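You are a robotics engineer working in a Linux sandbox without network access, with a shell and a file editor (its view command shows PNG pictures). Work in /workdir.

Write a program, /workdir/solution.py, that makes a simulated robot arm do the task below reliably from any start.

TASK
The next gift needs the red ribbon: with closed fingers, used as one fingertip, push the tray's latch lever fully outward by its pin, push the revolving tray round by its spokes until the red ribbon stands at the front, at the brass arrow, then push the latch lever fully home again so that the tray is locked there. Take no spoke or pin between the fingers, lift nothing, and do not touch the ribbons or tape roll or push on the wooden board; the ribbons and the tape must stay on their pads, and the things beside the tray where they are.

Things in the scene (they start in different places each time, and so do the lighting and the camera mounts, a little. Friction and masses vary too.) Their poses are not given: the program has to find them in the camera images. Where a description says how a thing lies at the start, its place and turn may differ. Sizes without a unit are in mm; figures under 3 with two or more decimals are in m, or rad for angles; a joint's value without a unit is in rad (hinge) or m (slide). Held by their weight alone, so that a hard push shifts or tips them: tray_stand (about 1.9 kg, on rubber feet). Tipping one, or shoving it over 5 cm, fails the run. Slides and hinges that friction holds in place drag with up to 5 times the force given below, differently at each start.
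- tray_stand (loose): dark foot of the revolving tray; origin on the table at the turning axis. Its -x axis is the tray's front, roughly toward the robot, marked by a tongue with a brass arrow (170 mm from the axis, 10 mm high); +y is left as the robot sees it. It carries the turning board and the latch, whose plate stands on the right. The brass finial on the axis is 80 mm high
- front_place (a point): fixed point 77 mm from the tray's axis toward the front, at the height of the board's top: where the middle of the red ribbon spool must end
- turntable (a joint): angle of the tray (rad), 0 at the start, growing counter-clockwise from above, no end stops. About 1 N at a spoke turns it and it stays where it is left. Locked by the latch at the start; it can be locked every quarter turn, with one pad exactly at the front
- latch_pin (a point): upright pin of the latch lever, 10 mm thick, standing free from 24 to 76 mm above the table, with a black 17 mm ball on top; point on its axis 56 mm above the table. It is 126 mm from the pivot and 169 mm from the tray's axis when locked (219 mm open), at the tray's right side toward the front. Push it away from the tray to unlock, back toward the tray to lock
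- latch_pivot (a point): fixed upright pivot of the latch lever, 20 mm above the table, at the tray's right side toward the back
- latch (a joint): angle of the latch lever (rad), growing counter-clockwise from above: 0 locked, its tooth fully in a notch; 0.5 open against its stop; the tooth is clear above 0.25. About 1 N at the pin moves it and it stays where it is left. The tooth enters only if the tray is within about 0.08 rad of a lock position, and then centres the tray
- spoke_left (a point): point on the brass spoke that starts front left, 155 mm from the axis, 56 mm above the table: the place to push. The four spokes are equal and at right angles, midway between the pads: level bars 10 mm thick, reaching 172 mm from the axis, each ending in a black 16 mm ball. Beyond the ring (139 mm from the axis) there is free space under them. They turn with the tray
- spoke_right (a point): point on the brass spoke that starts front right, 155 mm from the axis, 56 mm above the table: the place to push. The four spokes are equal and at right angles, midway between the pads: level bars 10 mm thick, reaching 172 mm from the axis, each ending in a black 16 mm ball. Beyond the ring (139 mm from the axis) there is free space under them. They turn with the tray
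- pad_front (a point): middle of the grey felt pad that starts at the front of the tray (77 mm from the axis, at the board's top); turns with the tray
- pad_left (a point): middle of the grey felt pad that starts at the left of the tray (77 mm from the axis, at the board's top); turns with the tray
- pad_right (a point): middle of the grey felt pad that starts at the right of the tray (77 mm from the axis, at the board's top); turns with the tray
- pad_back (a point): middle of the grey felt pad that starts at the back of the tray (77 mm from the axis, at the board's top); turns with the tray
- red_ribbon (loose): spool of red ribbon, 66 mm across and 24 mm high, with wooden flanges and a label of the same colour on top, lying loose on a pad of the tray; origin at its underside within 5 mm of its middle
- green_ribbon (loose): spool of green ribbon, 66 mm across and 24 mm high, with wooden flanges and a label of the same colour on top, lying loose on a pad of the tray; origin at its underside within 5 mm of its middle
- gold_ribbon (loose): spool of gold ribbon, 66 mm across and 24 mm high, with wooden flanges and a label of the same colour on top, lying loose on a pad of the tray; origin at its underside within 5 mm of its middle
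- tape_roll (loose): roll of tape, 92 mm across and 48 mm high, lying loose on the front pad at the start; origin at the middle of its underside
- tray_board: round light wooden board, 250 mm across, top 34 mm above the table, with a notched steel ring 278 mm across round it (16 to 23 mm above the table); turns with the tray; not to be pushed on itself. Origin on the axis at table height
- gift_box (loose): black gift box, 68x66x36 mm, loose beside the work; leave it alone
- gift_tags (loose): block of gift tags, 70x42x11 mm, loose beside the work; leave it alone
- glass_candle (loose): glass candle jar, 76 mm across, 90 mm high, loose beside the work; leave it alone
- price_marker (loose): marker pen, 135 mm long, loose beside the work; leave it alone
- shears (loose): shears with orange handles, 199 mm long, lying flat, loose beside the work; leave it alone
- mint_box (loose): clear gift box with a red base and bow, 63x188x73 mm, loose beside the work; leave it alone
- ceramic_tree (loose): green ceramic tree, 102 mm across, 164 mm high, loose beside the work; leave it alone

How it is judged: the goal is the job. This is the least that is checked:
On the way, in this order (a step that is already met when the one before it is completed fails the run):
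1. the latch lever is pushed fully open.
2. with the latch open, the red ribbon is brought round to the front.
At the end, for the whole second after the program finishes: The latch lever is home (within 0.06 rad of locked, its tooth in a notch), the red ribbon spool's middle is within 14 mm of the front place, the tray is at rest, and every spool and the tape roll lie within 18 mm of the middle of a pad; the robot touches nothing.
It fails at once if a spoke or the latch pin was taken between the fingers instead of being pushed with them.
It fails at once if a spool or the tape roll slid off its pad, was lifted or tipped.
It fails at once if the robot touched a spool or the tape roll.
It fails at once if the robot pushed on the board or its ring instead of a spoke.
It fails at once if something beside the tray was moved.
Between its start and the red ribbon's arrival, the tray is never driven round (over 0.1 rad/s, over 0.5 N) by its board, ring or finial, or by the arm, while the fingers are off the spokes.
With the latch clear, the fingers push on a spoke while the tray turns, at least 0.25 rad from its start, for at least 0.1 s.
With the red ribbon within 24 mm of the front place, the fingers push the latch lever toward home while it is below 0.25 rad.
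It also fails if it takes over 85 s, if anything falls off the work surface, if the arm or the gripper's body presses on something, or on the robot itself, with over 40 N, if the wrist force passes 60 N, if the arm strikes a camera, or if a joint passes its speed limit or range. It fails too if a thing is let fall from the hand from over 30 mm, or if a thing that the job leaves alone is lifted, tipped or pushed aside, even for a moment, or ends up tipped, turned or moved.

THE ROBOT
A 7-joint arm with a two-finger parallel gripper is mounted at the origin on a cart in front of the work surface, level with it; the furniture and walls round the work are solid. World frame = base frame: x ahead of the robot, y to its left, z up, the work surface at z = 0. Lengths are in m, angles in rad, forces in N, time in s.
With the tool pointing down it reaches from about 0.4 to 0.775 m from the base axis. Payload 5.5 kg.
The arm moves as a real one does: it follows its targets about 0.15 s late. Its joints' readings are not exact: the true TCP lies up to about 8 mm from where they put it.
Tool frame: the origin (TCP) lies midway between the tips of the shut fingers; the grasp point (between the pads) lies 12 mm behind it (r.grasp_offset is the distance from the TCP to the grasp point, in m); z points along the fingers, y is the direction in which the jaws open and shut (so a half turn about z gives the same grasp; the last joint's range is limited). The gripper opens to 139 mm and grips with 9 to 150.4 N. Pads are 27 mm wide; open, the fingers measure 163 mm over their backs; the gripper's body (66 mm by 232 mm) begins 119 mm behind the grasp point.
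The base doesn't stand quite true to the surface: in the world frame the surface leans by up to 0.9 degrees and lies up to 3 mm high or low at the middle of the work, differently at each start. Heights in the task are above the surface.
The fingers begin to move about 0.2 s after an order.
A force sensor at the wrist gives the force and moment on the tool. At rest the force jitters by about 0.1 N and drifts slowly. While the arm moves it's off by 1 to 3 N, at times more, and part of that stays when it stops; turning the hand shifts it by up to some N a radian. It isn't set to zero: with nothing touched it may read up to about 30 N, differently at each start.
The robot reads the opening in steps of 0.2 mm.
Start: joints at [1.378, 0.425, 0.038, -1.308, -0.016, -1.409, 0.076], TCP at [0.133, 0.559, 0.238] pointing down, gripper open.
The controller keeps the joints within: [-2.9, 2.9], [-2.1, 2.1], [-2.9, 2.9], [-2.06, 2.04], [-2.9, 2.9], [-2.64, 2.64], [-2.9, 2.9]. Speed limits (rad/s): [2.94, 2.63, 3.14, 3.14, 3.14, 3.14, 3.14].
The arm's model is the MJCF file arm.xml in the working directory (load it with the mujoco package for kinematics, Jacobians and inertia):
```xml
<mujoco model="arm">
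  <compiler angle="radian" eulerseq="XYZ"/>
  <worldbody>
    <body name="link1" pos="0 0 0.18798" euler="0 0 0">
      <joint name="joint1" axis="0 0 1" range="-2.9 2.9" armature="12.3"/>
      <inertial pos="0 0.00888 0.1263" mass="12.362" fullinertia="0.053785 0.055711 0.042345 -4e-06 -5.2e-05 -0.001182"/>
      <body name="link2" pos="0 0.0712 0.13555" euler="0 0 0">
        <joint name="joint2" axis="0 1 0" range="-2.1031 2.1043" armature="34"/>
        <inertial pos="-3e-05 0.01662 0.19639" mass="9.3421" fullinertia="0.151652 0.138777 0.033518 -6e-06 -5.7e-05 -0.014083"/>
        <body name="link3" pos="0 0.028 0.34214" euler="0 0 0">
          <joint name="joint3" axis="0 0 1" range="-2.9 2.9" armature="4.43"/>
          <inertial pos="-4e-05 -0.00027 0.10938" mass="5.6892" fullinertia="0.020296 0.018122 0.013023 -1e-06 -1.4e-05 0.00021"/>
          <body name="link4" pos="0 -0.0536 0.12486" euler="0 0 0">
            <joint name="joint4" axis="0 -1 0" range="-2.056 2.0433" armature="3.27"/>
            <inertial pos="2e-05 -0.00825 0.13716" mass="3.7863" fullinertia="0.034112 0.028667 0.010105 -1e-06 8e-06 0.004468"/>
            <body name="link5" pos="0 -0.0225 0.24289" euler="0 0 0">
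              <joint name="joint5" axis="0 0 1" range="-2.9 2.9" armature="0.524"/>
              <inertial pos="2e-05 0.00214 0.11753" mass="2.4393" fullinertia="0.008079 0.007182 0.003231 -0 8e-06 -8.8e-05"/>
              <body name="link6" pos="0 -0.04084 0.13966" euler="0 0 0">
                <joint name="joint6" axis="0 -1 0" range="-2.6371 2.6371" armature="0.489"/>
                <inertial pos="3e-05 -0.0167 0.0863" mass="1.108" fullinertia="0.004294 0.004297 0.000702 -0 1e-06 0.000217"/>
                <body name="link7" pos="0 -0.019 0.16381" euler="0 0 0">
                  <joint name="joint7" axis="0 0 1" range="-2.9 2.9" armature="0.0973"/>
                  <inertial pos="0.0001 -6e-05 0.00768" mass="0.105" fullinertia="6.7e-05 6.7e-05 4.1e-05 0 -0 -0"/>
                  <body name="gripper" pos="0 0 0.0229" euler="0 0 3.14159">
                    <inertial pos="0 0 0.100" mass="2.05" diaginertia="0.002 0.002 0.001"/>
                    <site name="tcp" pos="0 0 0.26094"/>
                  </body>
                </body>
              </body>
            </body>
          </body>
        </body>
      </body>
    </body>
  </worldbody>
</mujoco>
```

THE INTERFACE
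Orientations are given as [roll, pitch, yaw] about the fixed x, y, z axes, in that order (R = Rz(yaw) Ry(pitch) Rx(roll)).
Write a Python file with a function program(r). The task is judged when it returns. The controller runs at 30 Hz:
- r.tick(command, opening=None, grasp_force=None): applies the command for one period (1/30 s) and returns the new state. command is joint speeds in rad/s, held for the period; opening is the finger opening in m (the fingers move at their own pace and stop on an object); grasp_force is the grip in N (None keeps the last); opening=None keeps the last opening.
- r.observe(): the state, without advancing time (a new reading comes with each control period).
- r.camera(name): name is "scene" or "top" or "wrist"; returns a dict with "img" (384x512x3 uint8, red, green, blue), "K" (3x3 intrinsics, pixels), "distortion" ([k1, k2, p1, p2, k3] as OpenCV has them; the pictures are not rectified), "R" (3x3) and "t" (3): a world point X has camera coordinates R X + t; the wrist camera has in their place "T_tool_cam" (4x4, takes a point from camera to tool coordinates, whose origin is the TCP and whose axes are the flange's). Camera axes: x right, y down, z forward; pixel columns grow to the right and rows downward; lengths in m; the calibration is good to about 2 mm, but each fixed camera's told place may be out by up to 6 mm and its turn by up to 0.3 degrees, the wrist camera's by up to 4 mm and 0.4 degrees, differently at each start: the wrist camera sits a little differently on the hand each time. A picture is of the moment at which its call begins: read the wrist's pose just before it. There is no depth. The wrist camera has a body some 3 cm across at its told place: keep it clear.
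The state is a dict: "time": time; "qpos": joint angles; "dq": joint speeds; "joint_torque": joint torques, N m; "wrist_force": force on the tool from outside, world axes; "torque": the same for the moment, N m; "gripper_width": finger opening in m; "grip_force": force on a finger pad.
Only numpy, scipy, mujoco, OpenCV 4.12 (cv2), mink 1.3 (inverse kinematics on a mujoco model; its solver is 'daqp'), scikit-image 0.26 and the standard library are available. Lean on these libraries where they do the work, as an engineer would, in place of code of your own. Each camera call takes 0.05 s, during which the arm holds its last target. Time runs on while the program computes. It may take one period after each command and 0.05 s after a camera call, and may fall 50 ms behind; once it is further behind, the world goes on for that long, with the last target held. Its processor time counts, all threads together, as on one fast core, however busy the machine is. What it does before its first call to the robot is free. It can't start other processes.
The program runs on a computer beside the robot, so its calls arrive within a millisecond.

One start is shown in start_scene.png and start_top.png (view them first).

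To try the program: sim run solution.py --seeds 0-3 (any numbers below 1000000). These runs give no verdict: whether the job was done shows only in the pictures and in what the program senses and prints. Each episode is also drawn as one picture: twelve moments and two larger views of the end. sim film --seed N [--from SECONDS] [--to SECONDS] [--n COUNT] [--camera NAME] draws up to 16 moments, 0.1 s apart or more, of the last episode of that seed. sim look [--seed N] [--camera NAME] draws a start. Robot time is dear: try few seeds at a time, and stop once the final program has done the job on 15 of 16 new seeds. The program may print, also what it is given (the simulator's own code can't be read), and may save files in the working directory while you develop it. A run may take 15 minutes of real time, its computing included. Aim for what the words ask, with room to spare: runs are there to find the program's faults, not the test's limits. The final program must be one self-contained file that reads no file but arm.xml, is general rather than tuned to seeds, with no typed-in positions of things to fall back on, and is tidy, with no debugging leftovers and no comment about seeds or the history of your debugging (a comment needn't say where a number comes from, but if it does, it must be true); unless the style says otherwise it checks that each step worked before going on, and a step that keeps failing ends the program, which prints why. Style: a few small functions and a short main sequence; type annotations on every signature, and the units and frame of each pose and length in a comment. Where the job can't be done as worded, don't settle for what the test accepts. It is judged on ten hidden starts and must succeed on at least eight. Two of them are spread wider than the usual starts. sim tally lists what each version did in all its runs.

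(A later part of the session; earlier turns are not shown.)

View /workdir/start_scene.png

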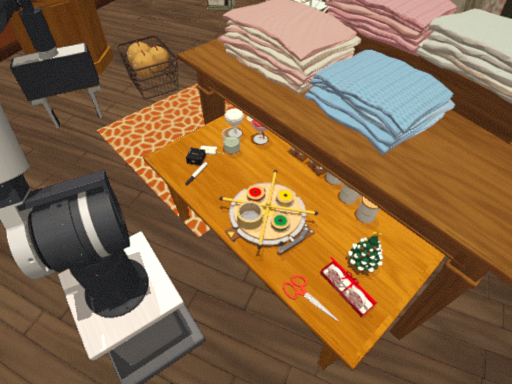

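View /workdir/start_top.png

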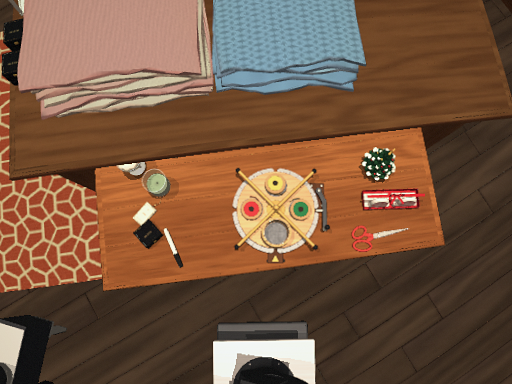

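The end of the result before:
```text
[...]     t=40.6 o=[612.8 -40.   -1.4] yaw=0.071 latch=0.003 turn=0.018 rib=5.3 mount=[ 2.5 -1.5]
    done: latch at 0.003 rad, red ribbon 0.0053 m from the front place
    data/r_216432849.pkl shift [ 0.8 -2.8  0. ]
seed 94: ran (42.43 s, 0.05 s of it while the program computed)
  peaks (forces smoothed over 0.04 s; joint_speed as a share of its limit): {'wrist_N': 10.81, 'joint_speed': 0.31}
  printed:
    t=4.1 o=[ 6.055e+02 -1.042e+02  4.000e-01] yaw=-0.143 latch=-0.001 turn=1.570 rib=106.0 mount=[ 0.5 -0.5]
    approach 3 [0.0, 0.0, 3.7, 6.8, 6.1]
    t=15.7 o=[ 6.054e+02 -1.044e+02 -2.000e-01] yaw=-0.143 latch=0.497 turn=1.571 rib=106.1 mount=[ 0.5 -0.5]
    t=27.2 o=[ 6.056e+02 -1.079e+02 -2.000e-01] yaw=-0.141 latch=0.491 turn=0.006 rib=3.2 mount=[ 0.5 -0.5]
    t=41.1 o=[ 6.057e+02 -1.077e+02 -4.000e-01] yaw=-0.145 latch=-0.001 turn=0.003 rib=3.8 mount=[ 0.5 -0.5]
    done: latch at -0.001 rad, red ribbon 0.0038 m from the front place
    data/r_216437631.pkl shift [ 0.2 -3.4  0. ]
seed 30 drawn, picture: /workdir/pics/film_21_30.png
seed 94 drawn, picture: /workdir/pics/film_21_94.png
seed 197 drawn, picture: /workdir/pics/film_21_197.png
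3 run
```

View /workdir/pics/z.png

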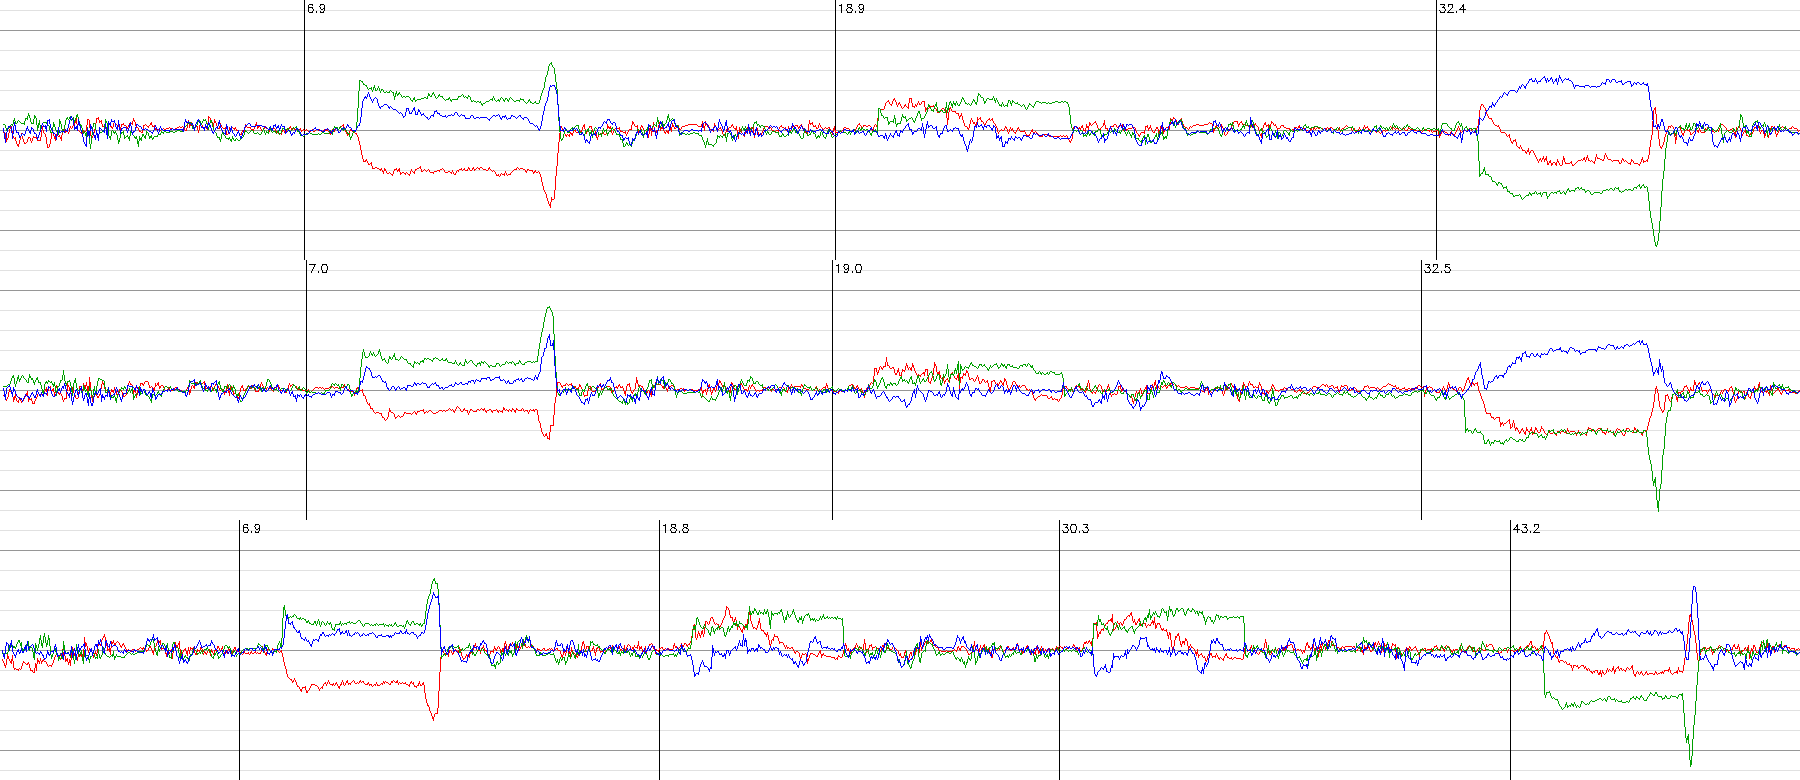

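```bash
cd /workdir; sim film --seed 94 --from 30 --to 39 --n 8 --camera wrist
```

View /workdir/pics/film_21_94.png

```bash
cd /workdir; cat solution.py
```

```text
picture: /workdir/pics/part_4_94.png
```

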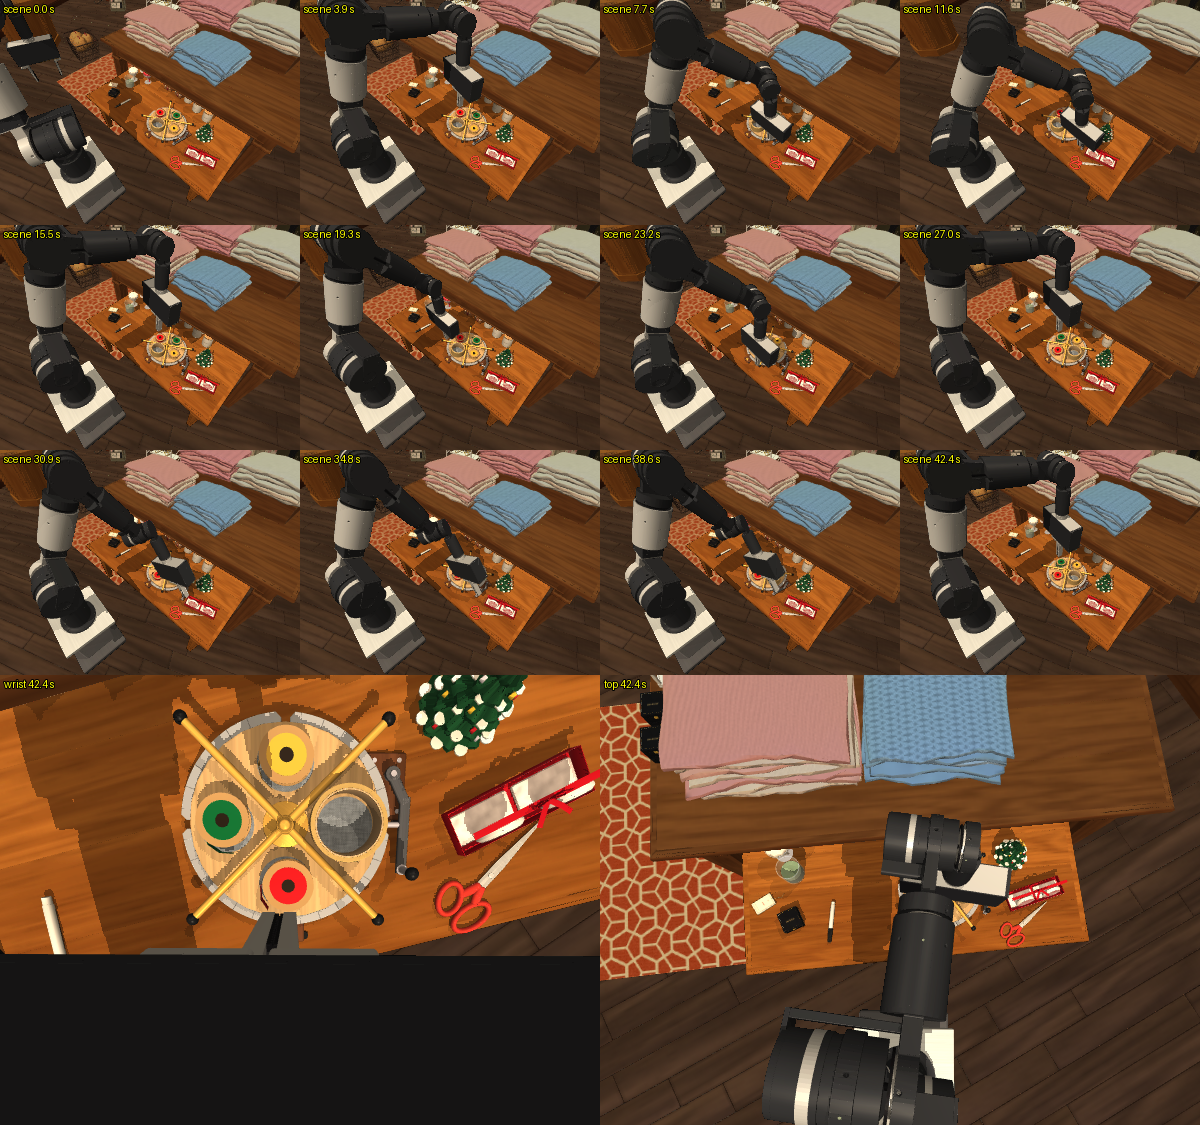

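```text
"""Unlock the revolving tray, turn its red ribbon to the front and lock it again.

The top camera finds the tray roughly. The wrist camera measures it before and after every
push, and the back of one of the shut fingers does the pushing.

Lengths are in m, angles in rad (counter-clockwise from above), forces in N, times in s.
World frame: the robot's base. Stand frame: origin on the table at the tray's axis,
-x toward the brass arrow, z up. Tool frame: z along the fingers, y across the jaws.
"""
from collections.abc import Callable
from dataclasses import dataclass, field
from typing import Any

import cv2
import mink
import mujoco
import numpy as np
from scipy.optimize import least_squares
from scipy.spatial.transform import Rotation

cv2.setNumThreads(1)

QUARTER = np.pi / 2
UP = np.array([0.0, 0.0, 1.0])

# The tray's shape (m, stand frame).
RING_RADII, RING_Z = (0.127, 0.139), 0.023
SPOKE_LENGTH, SPOKE_Z = 0.1725, 0.056  # to the centre of a spoke's ball
SPOKE_RADIUS, SPOKE_BALL_RADIUS = 0.005, 0.008
PAD_RADIUS, LABEL_Z = 0.077, 0.058  # from the axis to a pad's middle; top of a spool
PIVOT = np.array([0.065, -0.140, 0.068])  # on the latch's axis, level with the pin's ball
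LEVER_LENGTH, PIN_BALL_RADIUS = 0.126, 0.0085
LEVER_BEARING = np.pi + 0.143  # rad: from the pivot to the pin when locked
LATCH_HOME, LATCH_OPEN = 0.0, 0.5  # rad
BOX_HEIGHT = 0.073  # of the clear gift box, which may stand close behind the open pin

# The hand (m, tool frame).
FINGER_HALF_X, FINGER_HALF_Y = 0.0135, 0.0125  # cross-section of the shut fingers
SEAM_END = np.array([0.0115, -0.0007, 0.0])  # end of the shut pads, seen from the wrist camera
CONTACT_DEPTH = 0.016  # the fingers push with the part this far behind the TCP
BODY_HALF_Y = 0.116  # half the width of the gripper's body
HAND_LENGTH = 0.448  # from the wrist joint to the TCP

# The motions.
PERIOD = 1 / 30  # s
LAST_START = 70.0  # s: a push begun later might not end in time
NEAR_RADIUS = 0.465  # m: the wrist stays this far from the base axis
FAR_X = 0.47  # m, world frame: farther ahead than this, the hand leans back
MAX_LEAN = 0.55  # rad
SURVEY_POINT = np.array([-0.078, 0.0, 0.254])  # m, stand frame: TCP with the whole tray in view
TRAVEL_Z = 0.114  # m, stand frame: here the TCP passes over everything on the tray
PUSH_RADII = (0.149, 0.160)  # m from the tray's axis to the fingers: see spoke_pose
GAP = 0.014  # m between the fingers and a spoke or the pin while going down or up beside it
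LATCH_HEADING = 0.2  # rad, stand frame: turns a finger's back to face along the pin's arc
STOP_WINDOW = 0.07  # rad each side of its expected place in which a latch stop is felt for
STOP_FORCE, BLOCKED_FORCE = 8.0, 14.0  # N: both above the strongest drag, 5 N
SENSOR_SHIFT = 6.0  # N allowed for each rad that the hand turns

# The checks.
LATCH_TOLERANCE, TURN_TOLERANCE = 0.03, 0.025  # rad
RIBBON_TOLERANCE = 0.014  # m
GOOD_CLEARANCE, LEAST_CLEARANCE = 0.008, 0.005  # m between the fingers and the gift box


class Failure(Exception):
    """A step did not work; the message says why."""


# ---------------------------------------------------------------- geometry

def polar(radius: float, bearing: float | np.ndarray, z: float = 0.0) -> np.ndarray:
    """Points (..., 3; m) at a radius (m), one or more bearings (rad) and a height (m)."""
    parts = np.broadcast_arrays(radius * np.cos(bearing), radius * np.sin(bearing), z)
    return np.stack(parts, axis=-1)


def bearing_of(vector: np.ndarray) -> float:
    """Direction (rad) of a vector seen from above."""
    return float(np.arctan2(vector[1], vector[0]))


def wrap(angle: float, period: float = 2 * np.pi) -> float:
    """The equivalent angle (rad) nearest to zero."""
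    return (angle + period / 2) % period - period / 2


def pin_at(latch: float | np.ndarray) -> np.ndarray:
    """Centre of the pin's ball (m, stand frame) at one or more latch angles (rad)."""
    return PIVOT + polar(LEVER_LENGTH, LEVER_BEARING + latch)


@dataclass
class Tray:
    """One measurement of the tray."""

    origin: np.ndarray  # m, world frame: the stand's origin
    yaw: float  # rad, world frame: the stand's x axis
    latch: float = LATCH_HOME  # rad
    to_turn: float = 0.0  # rad: the turn that brings the red ribbon's pad to the front
    ribbon_error: float = np.inf  # m from the red ribbon's middle to the front place
    box: np.ndarray = field(default_factory=lambda: np.empty((0, 3)))  # m, stand frame: its base

    def to_world(self, point: np.ndarray) -> np.ndarray:
        """World position (m) of a point given in the stand frame."""
        return self.origin + Rotation.from_euler("z", self.yaw).apply(point)


# ---------------------------------------------------------------- vision

@dataclass
class View:
    """A picture and its camera: a point X (m) has camera coordinates R X + t.

    Points are in the world frame unless the view is said to be in the tool frame.
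    """

    img: np.ndarray
    K: np.ndarray
    distortion: np.ndarray
    R: np.ndarray
    t: np.ndarray

    def project(self, points: np.ndarray) -> np.ndarray:
        """Pixels (..., 2) of points (..., 3; m)."""
        pixels, _ = cv2.projectPoints(points.reshape(-1, 1, 3), cv2.Rodrigues(self.R)[0],
                                      self.t, self.K, self.distortion)
        return pixels.reshape(*points.shape[:-1], 2)

    def colours(self, points: np.ndarray) -> np.ndarray:
        """Red, green and blue seen at points (rows, columns, 3; m)."""
        return cv2.remap(self.img.astype(np.float32), self.project(points).astype(np.float32),
                         None, cv2.INTER_LINEAR, borderMode=cv2.BORDER_REPLICATE)

    def lightness(self, points: np.ndarray) -> np.ndarray:
        """Logarithm of the red seen at points (m): high on wood and brass."""
        return np.log(self.colours(points)[..., 0] + 15)


def grid(centre: np.ndarray, half: float, step: float) -> np.ndarray:
    """Level square of points (n, n, 3) round a centre; half its side and its step in m."""
    ticks = step * np.arange(-round(half / step), round(half / step) + 1)
    return centre + np.stack(np.broadcast_arrays(ticks[:, None], ticks, 0.0), axis=-1)


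def edge_score(image: np.ndarray, step: float, inner: float, edge: float, outer: float) -> np.ndarray:
    """At each point of a grid, the mean just inside a circle less the mean just outside.

    The grid's step and the three radii that bound the two bands are in m.
    """
    radius = np.linalg.norm(grid(np.zeros(3), outer, step), axis=-1)
    inside, outside = (radius >= inner) & (radius < edge), (radius >= edge) & (radius < outer)
    return cv2.filter2D(image, -1, inside / inside.sum() - outside / outside.sum()).ravel()


def find_mount_error(view: View) -> np.ndarray:
    """How far (m, tool frame) the fingertip appears from its place in a tool-frame view.

    The landmark is the end of the black seam that the pads make between the grey fingers.
    """
    step = 0.00025
    points = grid(SEAM_END, 0.014, step)
    x, y, _ = np.moveaxis(grid(np.zeros(3), 0.005, step), -1, 0)
    seam = (x < 0) & (np.abs(y) < 0.003)
    border = (x < 0.002) & ~seam
    score = cv2.filter2D(view.lightness(points), -1, border / border.sum() - seam / seam.sum())
    score[np.linalg.norm(points - SEAM_END, axis=-1) > 0.008] = 0.0
    if score.max() < 0.2:
        raise Failure("the shut fingertips were not found")
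    return points.reshape(-1, 3)[score.argmax()] - SEAM_END


def find_tray(view: View, search: float) -> Tray:
    """Rough pose of the tray, within `search` (m) of the point that the camera looks at.

    The steel ring is greyer than the wood round it, in light and in shadow. The yaw is
    that of the spokes, which equals the stand's while the tray is locked.
    """
    eye, axis, step = -view.R.T @ view.t, view.R[2], 0.003
    points = grid(eye + axis * (RING_Z - eye[2]) / axis[2], search + RING_RADII[1], step)
    colours = view.colours(points)
    grey = colours.min(axis=-1) / (colours.max(axis=-1) + 8)
    score = edge_score(grey, step, *RING_RADII, RING_RADII[1] + 0.022)
    if score.max() < 0.2:
        raise Failure("the tray's ring was not found")
    origin = points.reshape(-1, 3)[score.argmax()] - RING_Z * UP

    yaws = np.arange(-QUARTER / 2, QUARTER / 2, 0.01)
    spokes = yaws[:, None] + QUARTER * (np.arange(4) + 0.5)
    bar = view.lightness(origin + polar(SPOKE_LENGTH - 0.02, spokes, SPOKE_Z))
    ball = view.lightness(origin + polar(SPOKE_LENGTH, spokes, SPOKE_Z))
    return Tray(origin, float(yaws[(bar - ball).sum(axis=1).argmax()]))


def find_ball(view: View, places: np.ndarray, radius: float) -> tuple[np.ndarray, float]:
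    """Centre and contrast of a black ball near one of some level places (m, world frame)."""
    step, rim, search = 0.0005, 0.003, 0.013
    middle = places.mean(axis=0)
    points = grid(middle, np.abs(places - middle).max() + search + radius + rim, step)
    score = edge_score(-view.lightness(points), step, radius - rim, radius, radius + rim)
    points = points.reshape(-1, 3)
    near = np.any([np.linalg.norm(points - place, axis=1) < search for place in places], axis=0)
    best = np.where(near, score, -np.inf).argmax()
    return points[best], float(score[best])


def fit_spokes(view: View, rough: Tray) -> tuple[np.ndarray, float]:
    """The stand's origin (m) and one spoke's bearing (rad) in the world frame."""
    def balls(pose: np.ndarray) -> np.ndarray:
        return pose[:3] + polar(SPOKE_LENGTH, pose[3] + QUARTER * np.arange(4), SPOKE_Z)

    def pixel_errors(pose: np.ndarray, used: np.ndarray) -> np.ndarray:
        return (view.project(balls(pose)) - seen)[used].ravel()

    guess = np.append(rough.origin, rough.yaw + QUARTER / 2)
    seen = view.project(np.array([find_ball(view, place[None], SPOKE_BALL_RADIUS)[0]
                                  for place in balls(guess)]))
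    # All four balls if they agree, otherwise the best three.
    for choices in (np.ones((1, 4), bool), ~np.eye(4, dtype=bool)):
        fits = [least_squares(pixel_errors, guess, args=(used,)) for used in choices]
        fit = min(fits, key=lambda result: result.cost)
        if np.abs(fit.fun).max() < 1.5:
            return fit.x[:3], float(fit.x[3])
    raise Failure("the spokes' balls were not found")


def fit_latch(view: View, origin: np.ndarray, yaw: float) -> Tray:
    """Get the latch angle from the pin's distance to the axis, the yaw from its bearing.

    `origin` (m) is the stand's and `yaw` (rad) its rough yaw, both in the world frame.
    """
    angles = np.linspace(LATCH_HOME - 0.08, LATCH_OPEN + 0.08, 23)
    arc = pin_at(angles)
    ball, contrast = find_ball(view, Tray(origin, yaw).to_world(arc), PIN_BALL_RADIUS)
    if contrast < 0.3:
        raise Failure("the latch pin was not found")
    offset = ball - origin
    latch = float(np.interp(np.hypot(*offset[:2]), np.hypot(arc[:, 0], arc[:, 1]), angles))
    return Tray(origin, wrap(bearing_of(offset) - bearing_of(pin_at(latch))), latch)


def find_red(view: View, origin: np.ndarray, spoke: float) -> tuple[float, np.ndarray]:
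    """Bearing (rad) of the red ribbon's pad and middle (m) of its label, in the world frame."""
    labels = {}
    for pad in spoke + QUARTER * (np.arange(4) + 0.5):
        points = grid(origin + polar(PAD_RADIUS, pad, LABEL_Z), 0.03, 0.001)
        red, green, blue = np.moveaxis(view.colours(points), -1, 0)
        labels[pad] = points[red - green > 3 * np.abs(green - blue) + 0.3 * red + 5]
    pad = max(labels, key=lambda bearing: len(labels[bearing]))
    if len(labels[pad]) < 500:  # square mm
        raise Failure("the red ribbon was not found")
    return pad, labels[pad].mean(axis=0)


def find_box(view: View, tray: Tray) -> np.ndarray:
    """Points (m, stand frame) of the clear gift box's base that lie near the open pin.

    The base is crimson: unlike the wood and the shears' handles it is no greener than blue.
    """
    points = grid(pin_at(LATCH_OPEN) * [1, 1, 0], 0.08, 0.001)
    colours = view.colours(tray.to_world(points.reshape(-1, 3)).reshape(points.shape))
    red, green, blue = np.moveaxis(cv2.blur(colours, (3, 3)), -1, 0)
    crimson = (green - blue < 0.02 * red) & (red - green > 0.4 * red + 8)
    solid = cv2.morphologyEx(crimson.astype(np.uint8), cv2.MORPH_OPEN, np.ones((3, 3)))
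    return points[solid > 0]


def measure(view: View, yaw: float) -> Tray:
    """Measure the tray in a wrist picture, given the stand's rough yaw (rad, world frame)."""
    origin, spoke = fit_spokes(view, find_tray(view, 0.1))
    tray = fit_latch(view, origin, yaw)
    pad, ribbon = find_red(view, origin, spoke)
    front_place = tray.to_world(polar(PAD_RADIUS, np.pi, LABEL_Z))
    tray.to_turn = wrap(tray.yaw + np.pi - pad)
    tray.ribbon_error = float(np.linalg.norm(ribbon - front_place))
    tray.box = find_box(view, tray)
    return tray


# ---------------------------------------------------------------- motion

def hand_rotation(point: np.ndarray, heading: float, tilt: float = 0.0) -> mink.SO3:
    """The tool's orientation for pushing at a point (m), in the world frame.

    Its x axis points along `heading` (rad). It leans about its y axis, so that the wrist stays
    within reach and the body stays back from the furniture behind the tray. `tilt` (rad) tips
    the top of the hand to the left; without it the fingers' backs are vertical.
    """
    too_far = max(point[0] + BODY_HALF_Y * abs(np.sin(heading)) - FAR_X, 0.0)
    wrist = point + polar(HAND_LENGTH * np.sin(tilt), heading + QUARTER)
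    room = np.hypot(*wrist[:2]) - NEAR_RADIUS
    lean = min(min(too_far, room) / HAND_LENGTH, MAX_LEAN)
    return mink.SO3.from_rpy_radians(np.pi - tilt, -lean, heading)


def place_tool(rotation: mink.SO3, tool_point: np.ndarray, point: np.ndarray) -> mink.SE3:
    """TCP pose (world frame) that brings a tool-frame point (m) to a world point (m)."""
    return mink.SE3.from_rotation_and_translation(rotation, point - rotation.apply(tool_point))


@dataclass(frozen=True)
class Approach:
    """How the fingers come at the latch pin."""

    goal: float  # rad: the latch stop to push it to
    gap: float = GAP  # m from the pin's ball while going down or up
    setback: float = 0.0  # m, tool x: from the middle of a finger's back to the ball
    depth: float = CONTACT_DEPTH  # m, tool z: from the ball to the fingertips
    tilt: float = 0.0  # rad: see hand_rotation

    @property
    def way(self) -> float:
        """+1 for opening, -1 for shutting."""
        return 1.0 if self.goal == LATCH_OPEN else -1.0

    def pose(self, tray: Tray, latch: float, gap: float = 0.0) -> mink.SE3:
        """TCP pose (world frame) at a gap (m) from the pin, for a latch angle (rad)."""
        ball = tray.to_world(pin_at(latch))
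        ahead = self.way * (FINGER_HALF_Y + gap + PIN_BALL_RADIUS)
        return place_tool(hand_rotation(ball, tray.yaw + LATCH_HEADING, self.tilt),
                          np.array([self.setback, ahead, -self.depth]), ball)


OPENING = Approach(LATCH_OPEN)
# From the roomiest to the tightest. The tilted ones hold the fingertips' outer edge above the box.
SHUTTING = (Approach(LATCH_HOME),
            Approach(LATCH_HOME, gap=0.006, setback=0.005),
            Approach(LATCH_HOME, gap=0.004, depth=0.005, tilt=0.55),
            Approach(LATCH_HOME, gap=0.003, setback=0.005, depth=0.003, tilt=0.6),
            Approach(LATCH_HOME, gap=0.003, setback=-0.005, depth=0.003, tilt=0.6))


class Arm:
    """Cartesian control of the arm, with the fingers shut."""

    def __init__(self, robot: Any) -> None:
        model = mujoco.MjModel.from_xml_path("arm.xml")
        self.robot = robot
        self.state = robot.observe()
        self.commanded = mink.Configuration(model, self.state["qpos"])
        self.measured = mink.Configuration(model)
        self.last_touch = np.zeros(3)  # m, world frame: the TCP at the end of a latch push
        self.view_shift = np.zeros(3)  # m, world frame: makes the wrist camera agree with touch
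        self.tcp = mink.FrameTask("tcp", "site", position_cost=1.0, orientation_cost=0.5)
        self.elbow_up = mink.PostureTask(model, cost=np.array([0, 0, 0.02, 0, 0, 0, 0]))
        self.elbow_up.set_target(np.zeros(7))
        self.limits = [mink.ConfigurationLimit(model, min_distance_from_limits=0.03),
                       mink.VelocityLimit(model, {f"joint{i}": 1.5 for i in range(1, 8)})]

    def target(self) -> mink.SE3:
        """The TCP pose last commanded (world frame)."""
        return self.commanded.get_transform_frame_to_world("tcp", "site")

    def pose(self) -> mink.SE3:
        """The TCP pose by the joints' latest readings (world frame)."""
        self.measured.update(self.robot.observe()["qpos"])
        return self.measured.get_transform_frame_to_world("tcp", "site")

    def step(self, pose: mink.SE3) -> np.ndarray:
        """Head for a TCP pose for one period; return the wrist force (N); world frame."""
        self.tcp.set_target(pose)
        speeds = mink.solve_ik(self.commanded, [self.tcp, self.elbow_up], PERIOD, "daqp",
                               damping=1e-6, limits=self.limits)
        self.commanded.integrate_inplace(speeds, PERIOD)
        self.state = self.robot.tick(speeds, opening=0.0, grasp_force=40.0)
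        return self.state["wrist_force"]

    def settle(self, duration: float = 0.3) -> np.ndarray:
        """Let the arm catch up with its target; return the wrist force then (N, world frame)."""
        pose = self.target()
        forces = [self.step(pose) for _ in range(round(duration / PERIOD))]
        return np.mean(forces[-3:], axis=0)

    def follow(self, path: Callable[[float], mink.SE3], duration: float, limit: float) -> None:
        """Run smoothly from path(0) to path(1); back off if the force changes by `limit` (N)."""
        unloaded = self.state["wrist_force"]
        progress = (1 - np.cos(np.linspace(0, np.pi, round(duration / PERIOD) + 1))) / 2
        for index, along in enumerate(progress):
            if np.linalg.norm(self.step(path(along)) - unloaded) > limit:
                for back in progress[index::-1][:20]:
                    self.step(path(back))
                raise Failure("the hand met an obstacle and backed off")

    def move(self, goal: mink.SE3, speed: float, limit: float = BLOCKED_FORCE) -> None:
        """Move the TCP straight to a pose (world frame) at about `speed` (m/s)."""
        start = self.target()
        shift = goal.translation() - start.translation()
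        turn = np.linalg.norm(goal.rotation().rminus(start.rotation()))

        def path(along: float) -> mink.SE3:
            return mink.SE3.from_rotation_and_translation(
                start.rotation().interpolate(goal.rotation(), along),
                start.translation() + along * shift)

        duration = 0.4 + max(np.linalg.norm(shift) / speed, turn / 0.5)
        self.follow(path, duration, limit + SENSOR_SHIFT * turn)

    def top_view(self) -> View:
        """A picture from the top camera, in the world frame."""
        shot = self.robot.camera("top")
        return View(shot["img"], shot["K"], shot["distortion"], shot["R"], shot["t"])

    def wrist_view(self) -> View:
        """A wrist picture in the world frame, with the camera's mount corrected."""
        tool = mink.SE3.from_translation(self.view_shift) @ self.pose()
        shot = self.robot.camera("wrist")

        def view_from(camera_pose: np.ndarray) -> View:
            inverse = np.linalg.inv(camera_pose)
            return View(shot["img"], shot["K"], shot["distortion"], inverse[:3, :3], inverse[:3, 3])

        mount = np.array(shot["T_tool_cam"])
        mount[:3, 3] -= find_mount_error(view_from(mount))
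        return view_from(tool.as_matrix() @ mount)


# ---------------------------------------------------------------- steps

def survey(arm: Arm, tray: Tray) -> Tray:
    """Measure the tray from above, trying other viewpoints if a picture can't be read."""
    upright = mink.SO3.from_rpy_radians(np.pi, 0.0, tray.yaw)
    for shift in ([0, 0, 0], [-0.01, 0.05, 0.03], [-0.01, -0.05, 0.06]):  # m, stand frame
        arm.move(place_tool(upright, np.zeros(3), tray.to_world(SURVEY_POINT + shift)), 0.25)
        arm.settle(0.5)
        try:
            return measure(arm.wrist_view(), tray.yaw)
        except Failure as failure:
            print(f"unreadable picture: {failure}")
    raise Failure("the tray can't be measured with the wrist camera")


def box_clearance(tray: Tray, approach: Approach) -> float:
    """Distance (m) from the gift box to the fingers once they are down behind the open pin."""
    heights = np.linspace(BOX_HEIGHT - 0.03, BOX_HEIGHT, 11)
    box = tray.to_world((tray.box + heights[:, None, None] * UP).reshape(-1, 3))
    tool = approach.pose(tray, LATCH_OPEN, approach.gap)
    x, y, z = ((box - tool.translation()) @ tool.rotation().as_matrix()).T
    beyond = np.maximum([np.abs(x) - FINGER_HALF_X, np.abs(y) - FINGER_HALF_Y, z], 0.0)
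    return float(np.linalg.norm(beyond, axis=0).min(initial=np.inf))


def plan_shutting(tray: Tray) -> Approach:
    """The first approach that is well clear of the gift box, or else the clearest."""
    best = max(SHUTTING, key=lambda approach: min(box_clearance(tray, approach), GOOD_CLEARANCE))
    if box_clearance(tray, best) < LEAST_CLEARANCE:
        raise Failure("the gift box leaves no room for the fingers behind the open latch pin")
    return best


def at_travel_height(tray: Tray, pose: mink.SE3) -> mink.SE3:
    """A TCP pose (world frame) raised straight up to the travelling height, if it is below."""
    rise = tray.origin[2] + TRAVEL_Z - pose.translation()[2]
    return mink.SE3.from_translation(max(rise, 0.0) * UP) @ pose


def go_down(arm: Arm, tray: Tray, pose: mink.SE3, gap: float) -> None:
    """Lower the TCP to a pose (world frame); the narrower the gap (m) there, the slower."""
    arm.move(at_travel_height(tray, pose), 0.2)
    arm.move(pose, 4 * gap)


def push_latch(arm: Arm, tray: Tray, approach: Approach) -> None:
    """Push the pin along its arc until the lever is felt to meet its stop."""
    way, angle = approach.way, tray.latch
    go_down(arm, tray, approach.pose(tray, angle, approach.gap), approach.gap)
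    unloaded = arm.settle()
    arm.move(approach.pose(tray, angle), 0.05)
    while (left := way * (approach.goal - angle)) > -STOP_WINDOW:
        angle += way * PERIOD * np.interp(left, [STOP_WINDOW, 0.2], [0.05, 0.25])  # rad/s
        along_arc = polar(way, tray.yaw + LEVER_BEARING + angle + QUARTER)
        load = (unloaded - arm.step(approach.pose(tray, angle))) @ along_arc
        if load > (STOP_FORCE if left < STOP_WINDOW else BLOCKED_FORCE):
            break
    arm.last_touch = arm.pose().translation()
    arm.move(approach.pose(tray, angle, approach.gap + 0.002), 0.08, limit=np.inf)


def spoke_pose(tray: Tray, spoke: float, way: float) -> mink.SE3:
    """TCP pose (world frame) for pushing a spoke at a bearing (rad, stand frame); `way` is +-1.

    The hand stays square to the robot, which keeps its wide body off the furniture. The more
    squarely a finger's back meets the spoke, the nearer the tray's axis it runs, so that its
    outer corner doesn't wedge on the spoke's ball.
    """
    square, aslant, _ = np.abs(polar(1.0, tray.yaw + spoke))
    radius = np.interp(aslant, [0, 1], PUSH_RADII)
    behind = SPOKE_RADIUS + square * FINGER_HALF_Y + aslant * FINGER_HALF_X
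    point = tray.to_world(polar(radius, spoke - way * np.arcsin(behind / radius), SPOKE_Z))
    return place_tool(hand_rotation(point, 0.0), np.array([0.0, 0.0, -CONTACT_DEPTH]), point)


def push_spoke(arm: Arm, tray: Tray, start: float, end: float) -> None:
    """Push the spoke at bearing `start` round to `end` (rad, stand frame)."""
    way = np.sign(end - start)
    lead = way * GAP / PUSH_RADII[0]
    first = start - lead
    go_down(arm, tray, spoke_pose(tray, first, way), GAP)
    arm.follow(lambda along: spoke_pose(tray, first + along * (end - first), way),
               1.0 + abs(end - first) / 0.45, BLOCKED_FORCE)
    arm.settle()
    arm.move(spoke_pose(tray, end - lead, way), 0.08, limit=np.inf)


def push_and_look(arm: Arm, tray: Tray, push: Callable[..., None], *details: Any) -> Tray:
    """Make one push, lift the fingers clear and measure what it did."""
    if arm.state["time"] > LAST_START:
        raise Failure("there is no time left for another push")
    try:
        push(arm, tray, *details)
    finally:
        arm.move(at_travel_height(tray, arm.target()), 0.15)
    return survey(arm, tray)


def set_latch(arm: Arm, tray: Tray, approach: Approach) -> Tray:
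    """Push the latch to one of its stops until the camera confirms that it is there."""
    for _ in range(3):
        tray = push_and_look(arm, tray, push_latch, approach)
        if abs(tray.latch - approach.goal) < LATCH_TOLERANCE:
            return tray
    raise Failure(f"the latch stays at {tray.latch:.2f} rad instead of {approach.goal:.2f} rad")


def open_latch(arm: Arm, tray: Tray) -> Tray:
    """Open the latch, then line the wrist camera up sideways with where the pin was felt."""
    tray = set_latch(arm, tray, OPENING)
    outward = polar(1.0, tray.yaw + LATCH_HEADING - QUARTER)
    error = (arm.last_touch - OPENING.pose(tray, tray.latch).translation()) @ outward
    if abs(error) < GAP / 2:  # m: anything larger was not a touch of the pin at its stop
        arm.view_shift = error * outward
        tray.origin += arm.view_shift
    return tray


def bring_red_to_front(arm: Arm, tray: Tray) -> Tray:
    """Turn the tray about a quarter at a time, always pushing across its front."""
    way = np.sign(tray.to_turn)
    end = np.pi + way * QUARTER / 2  # rad, stand frame: where each pushed spoke should end
    allowance = 0.0  # rad: makes up for what the earlier pushes missed by
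    for _ in range(4):
        turn = tray.to_turn if abs(tray.to_turn) < 1.25 * QUARTER else wrap(tray.to_turn - way * QUARTER)
        tray = push_and_look(arm, tray, push_spoke, end - turn + allowance, end + allowance)
        if abs(tray.to_turn) < TURN_TOLERANCE:
            return tray
        allowance += np.clip(wrap(tray.to_turn, QUARTER), -0.08, 0.08)
    raise Failure(f"the red ribbon stays {tray.to_turn:.2f} rad from the front")


def program(r: Any) -> None:
    """Open the latch, bring the red ribbon to the front, shut the latch; `r` is the robot."""
    arm = Arm(r)
    try:
        tray = survey(arm, find_tray(arm.top_view(), 0.35))
        shutting = plan_shutting(tray)
        tray = open_latch(arm, tray)
        tray = bring_red_to_front(arm, tray)
        tray = set_latch(arm, tray, shutting)
        if tray.ribbon_error > RIBBON_TOLERANCE:
            raise Failure(f"the red ribbon is {tray.ribbon_error:.3f} m from the front place")
        print(f"done: latch at {tray.latch:.3f} rad, "
              f"red ribbon {tray.ribbon_error:.4f} m from the front place")
    except Failure as failure:
        print(f"stopped: {failure}")
```

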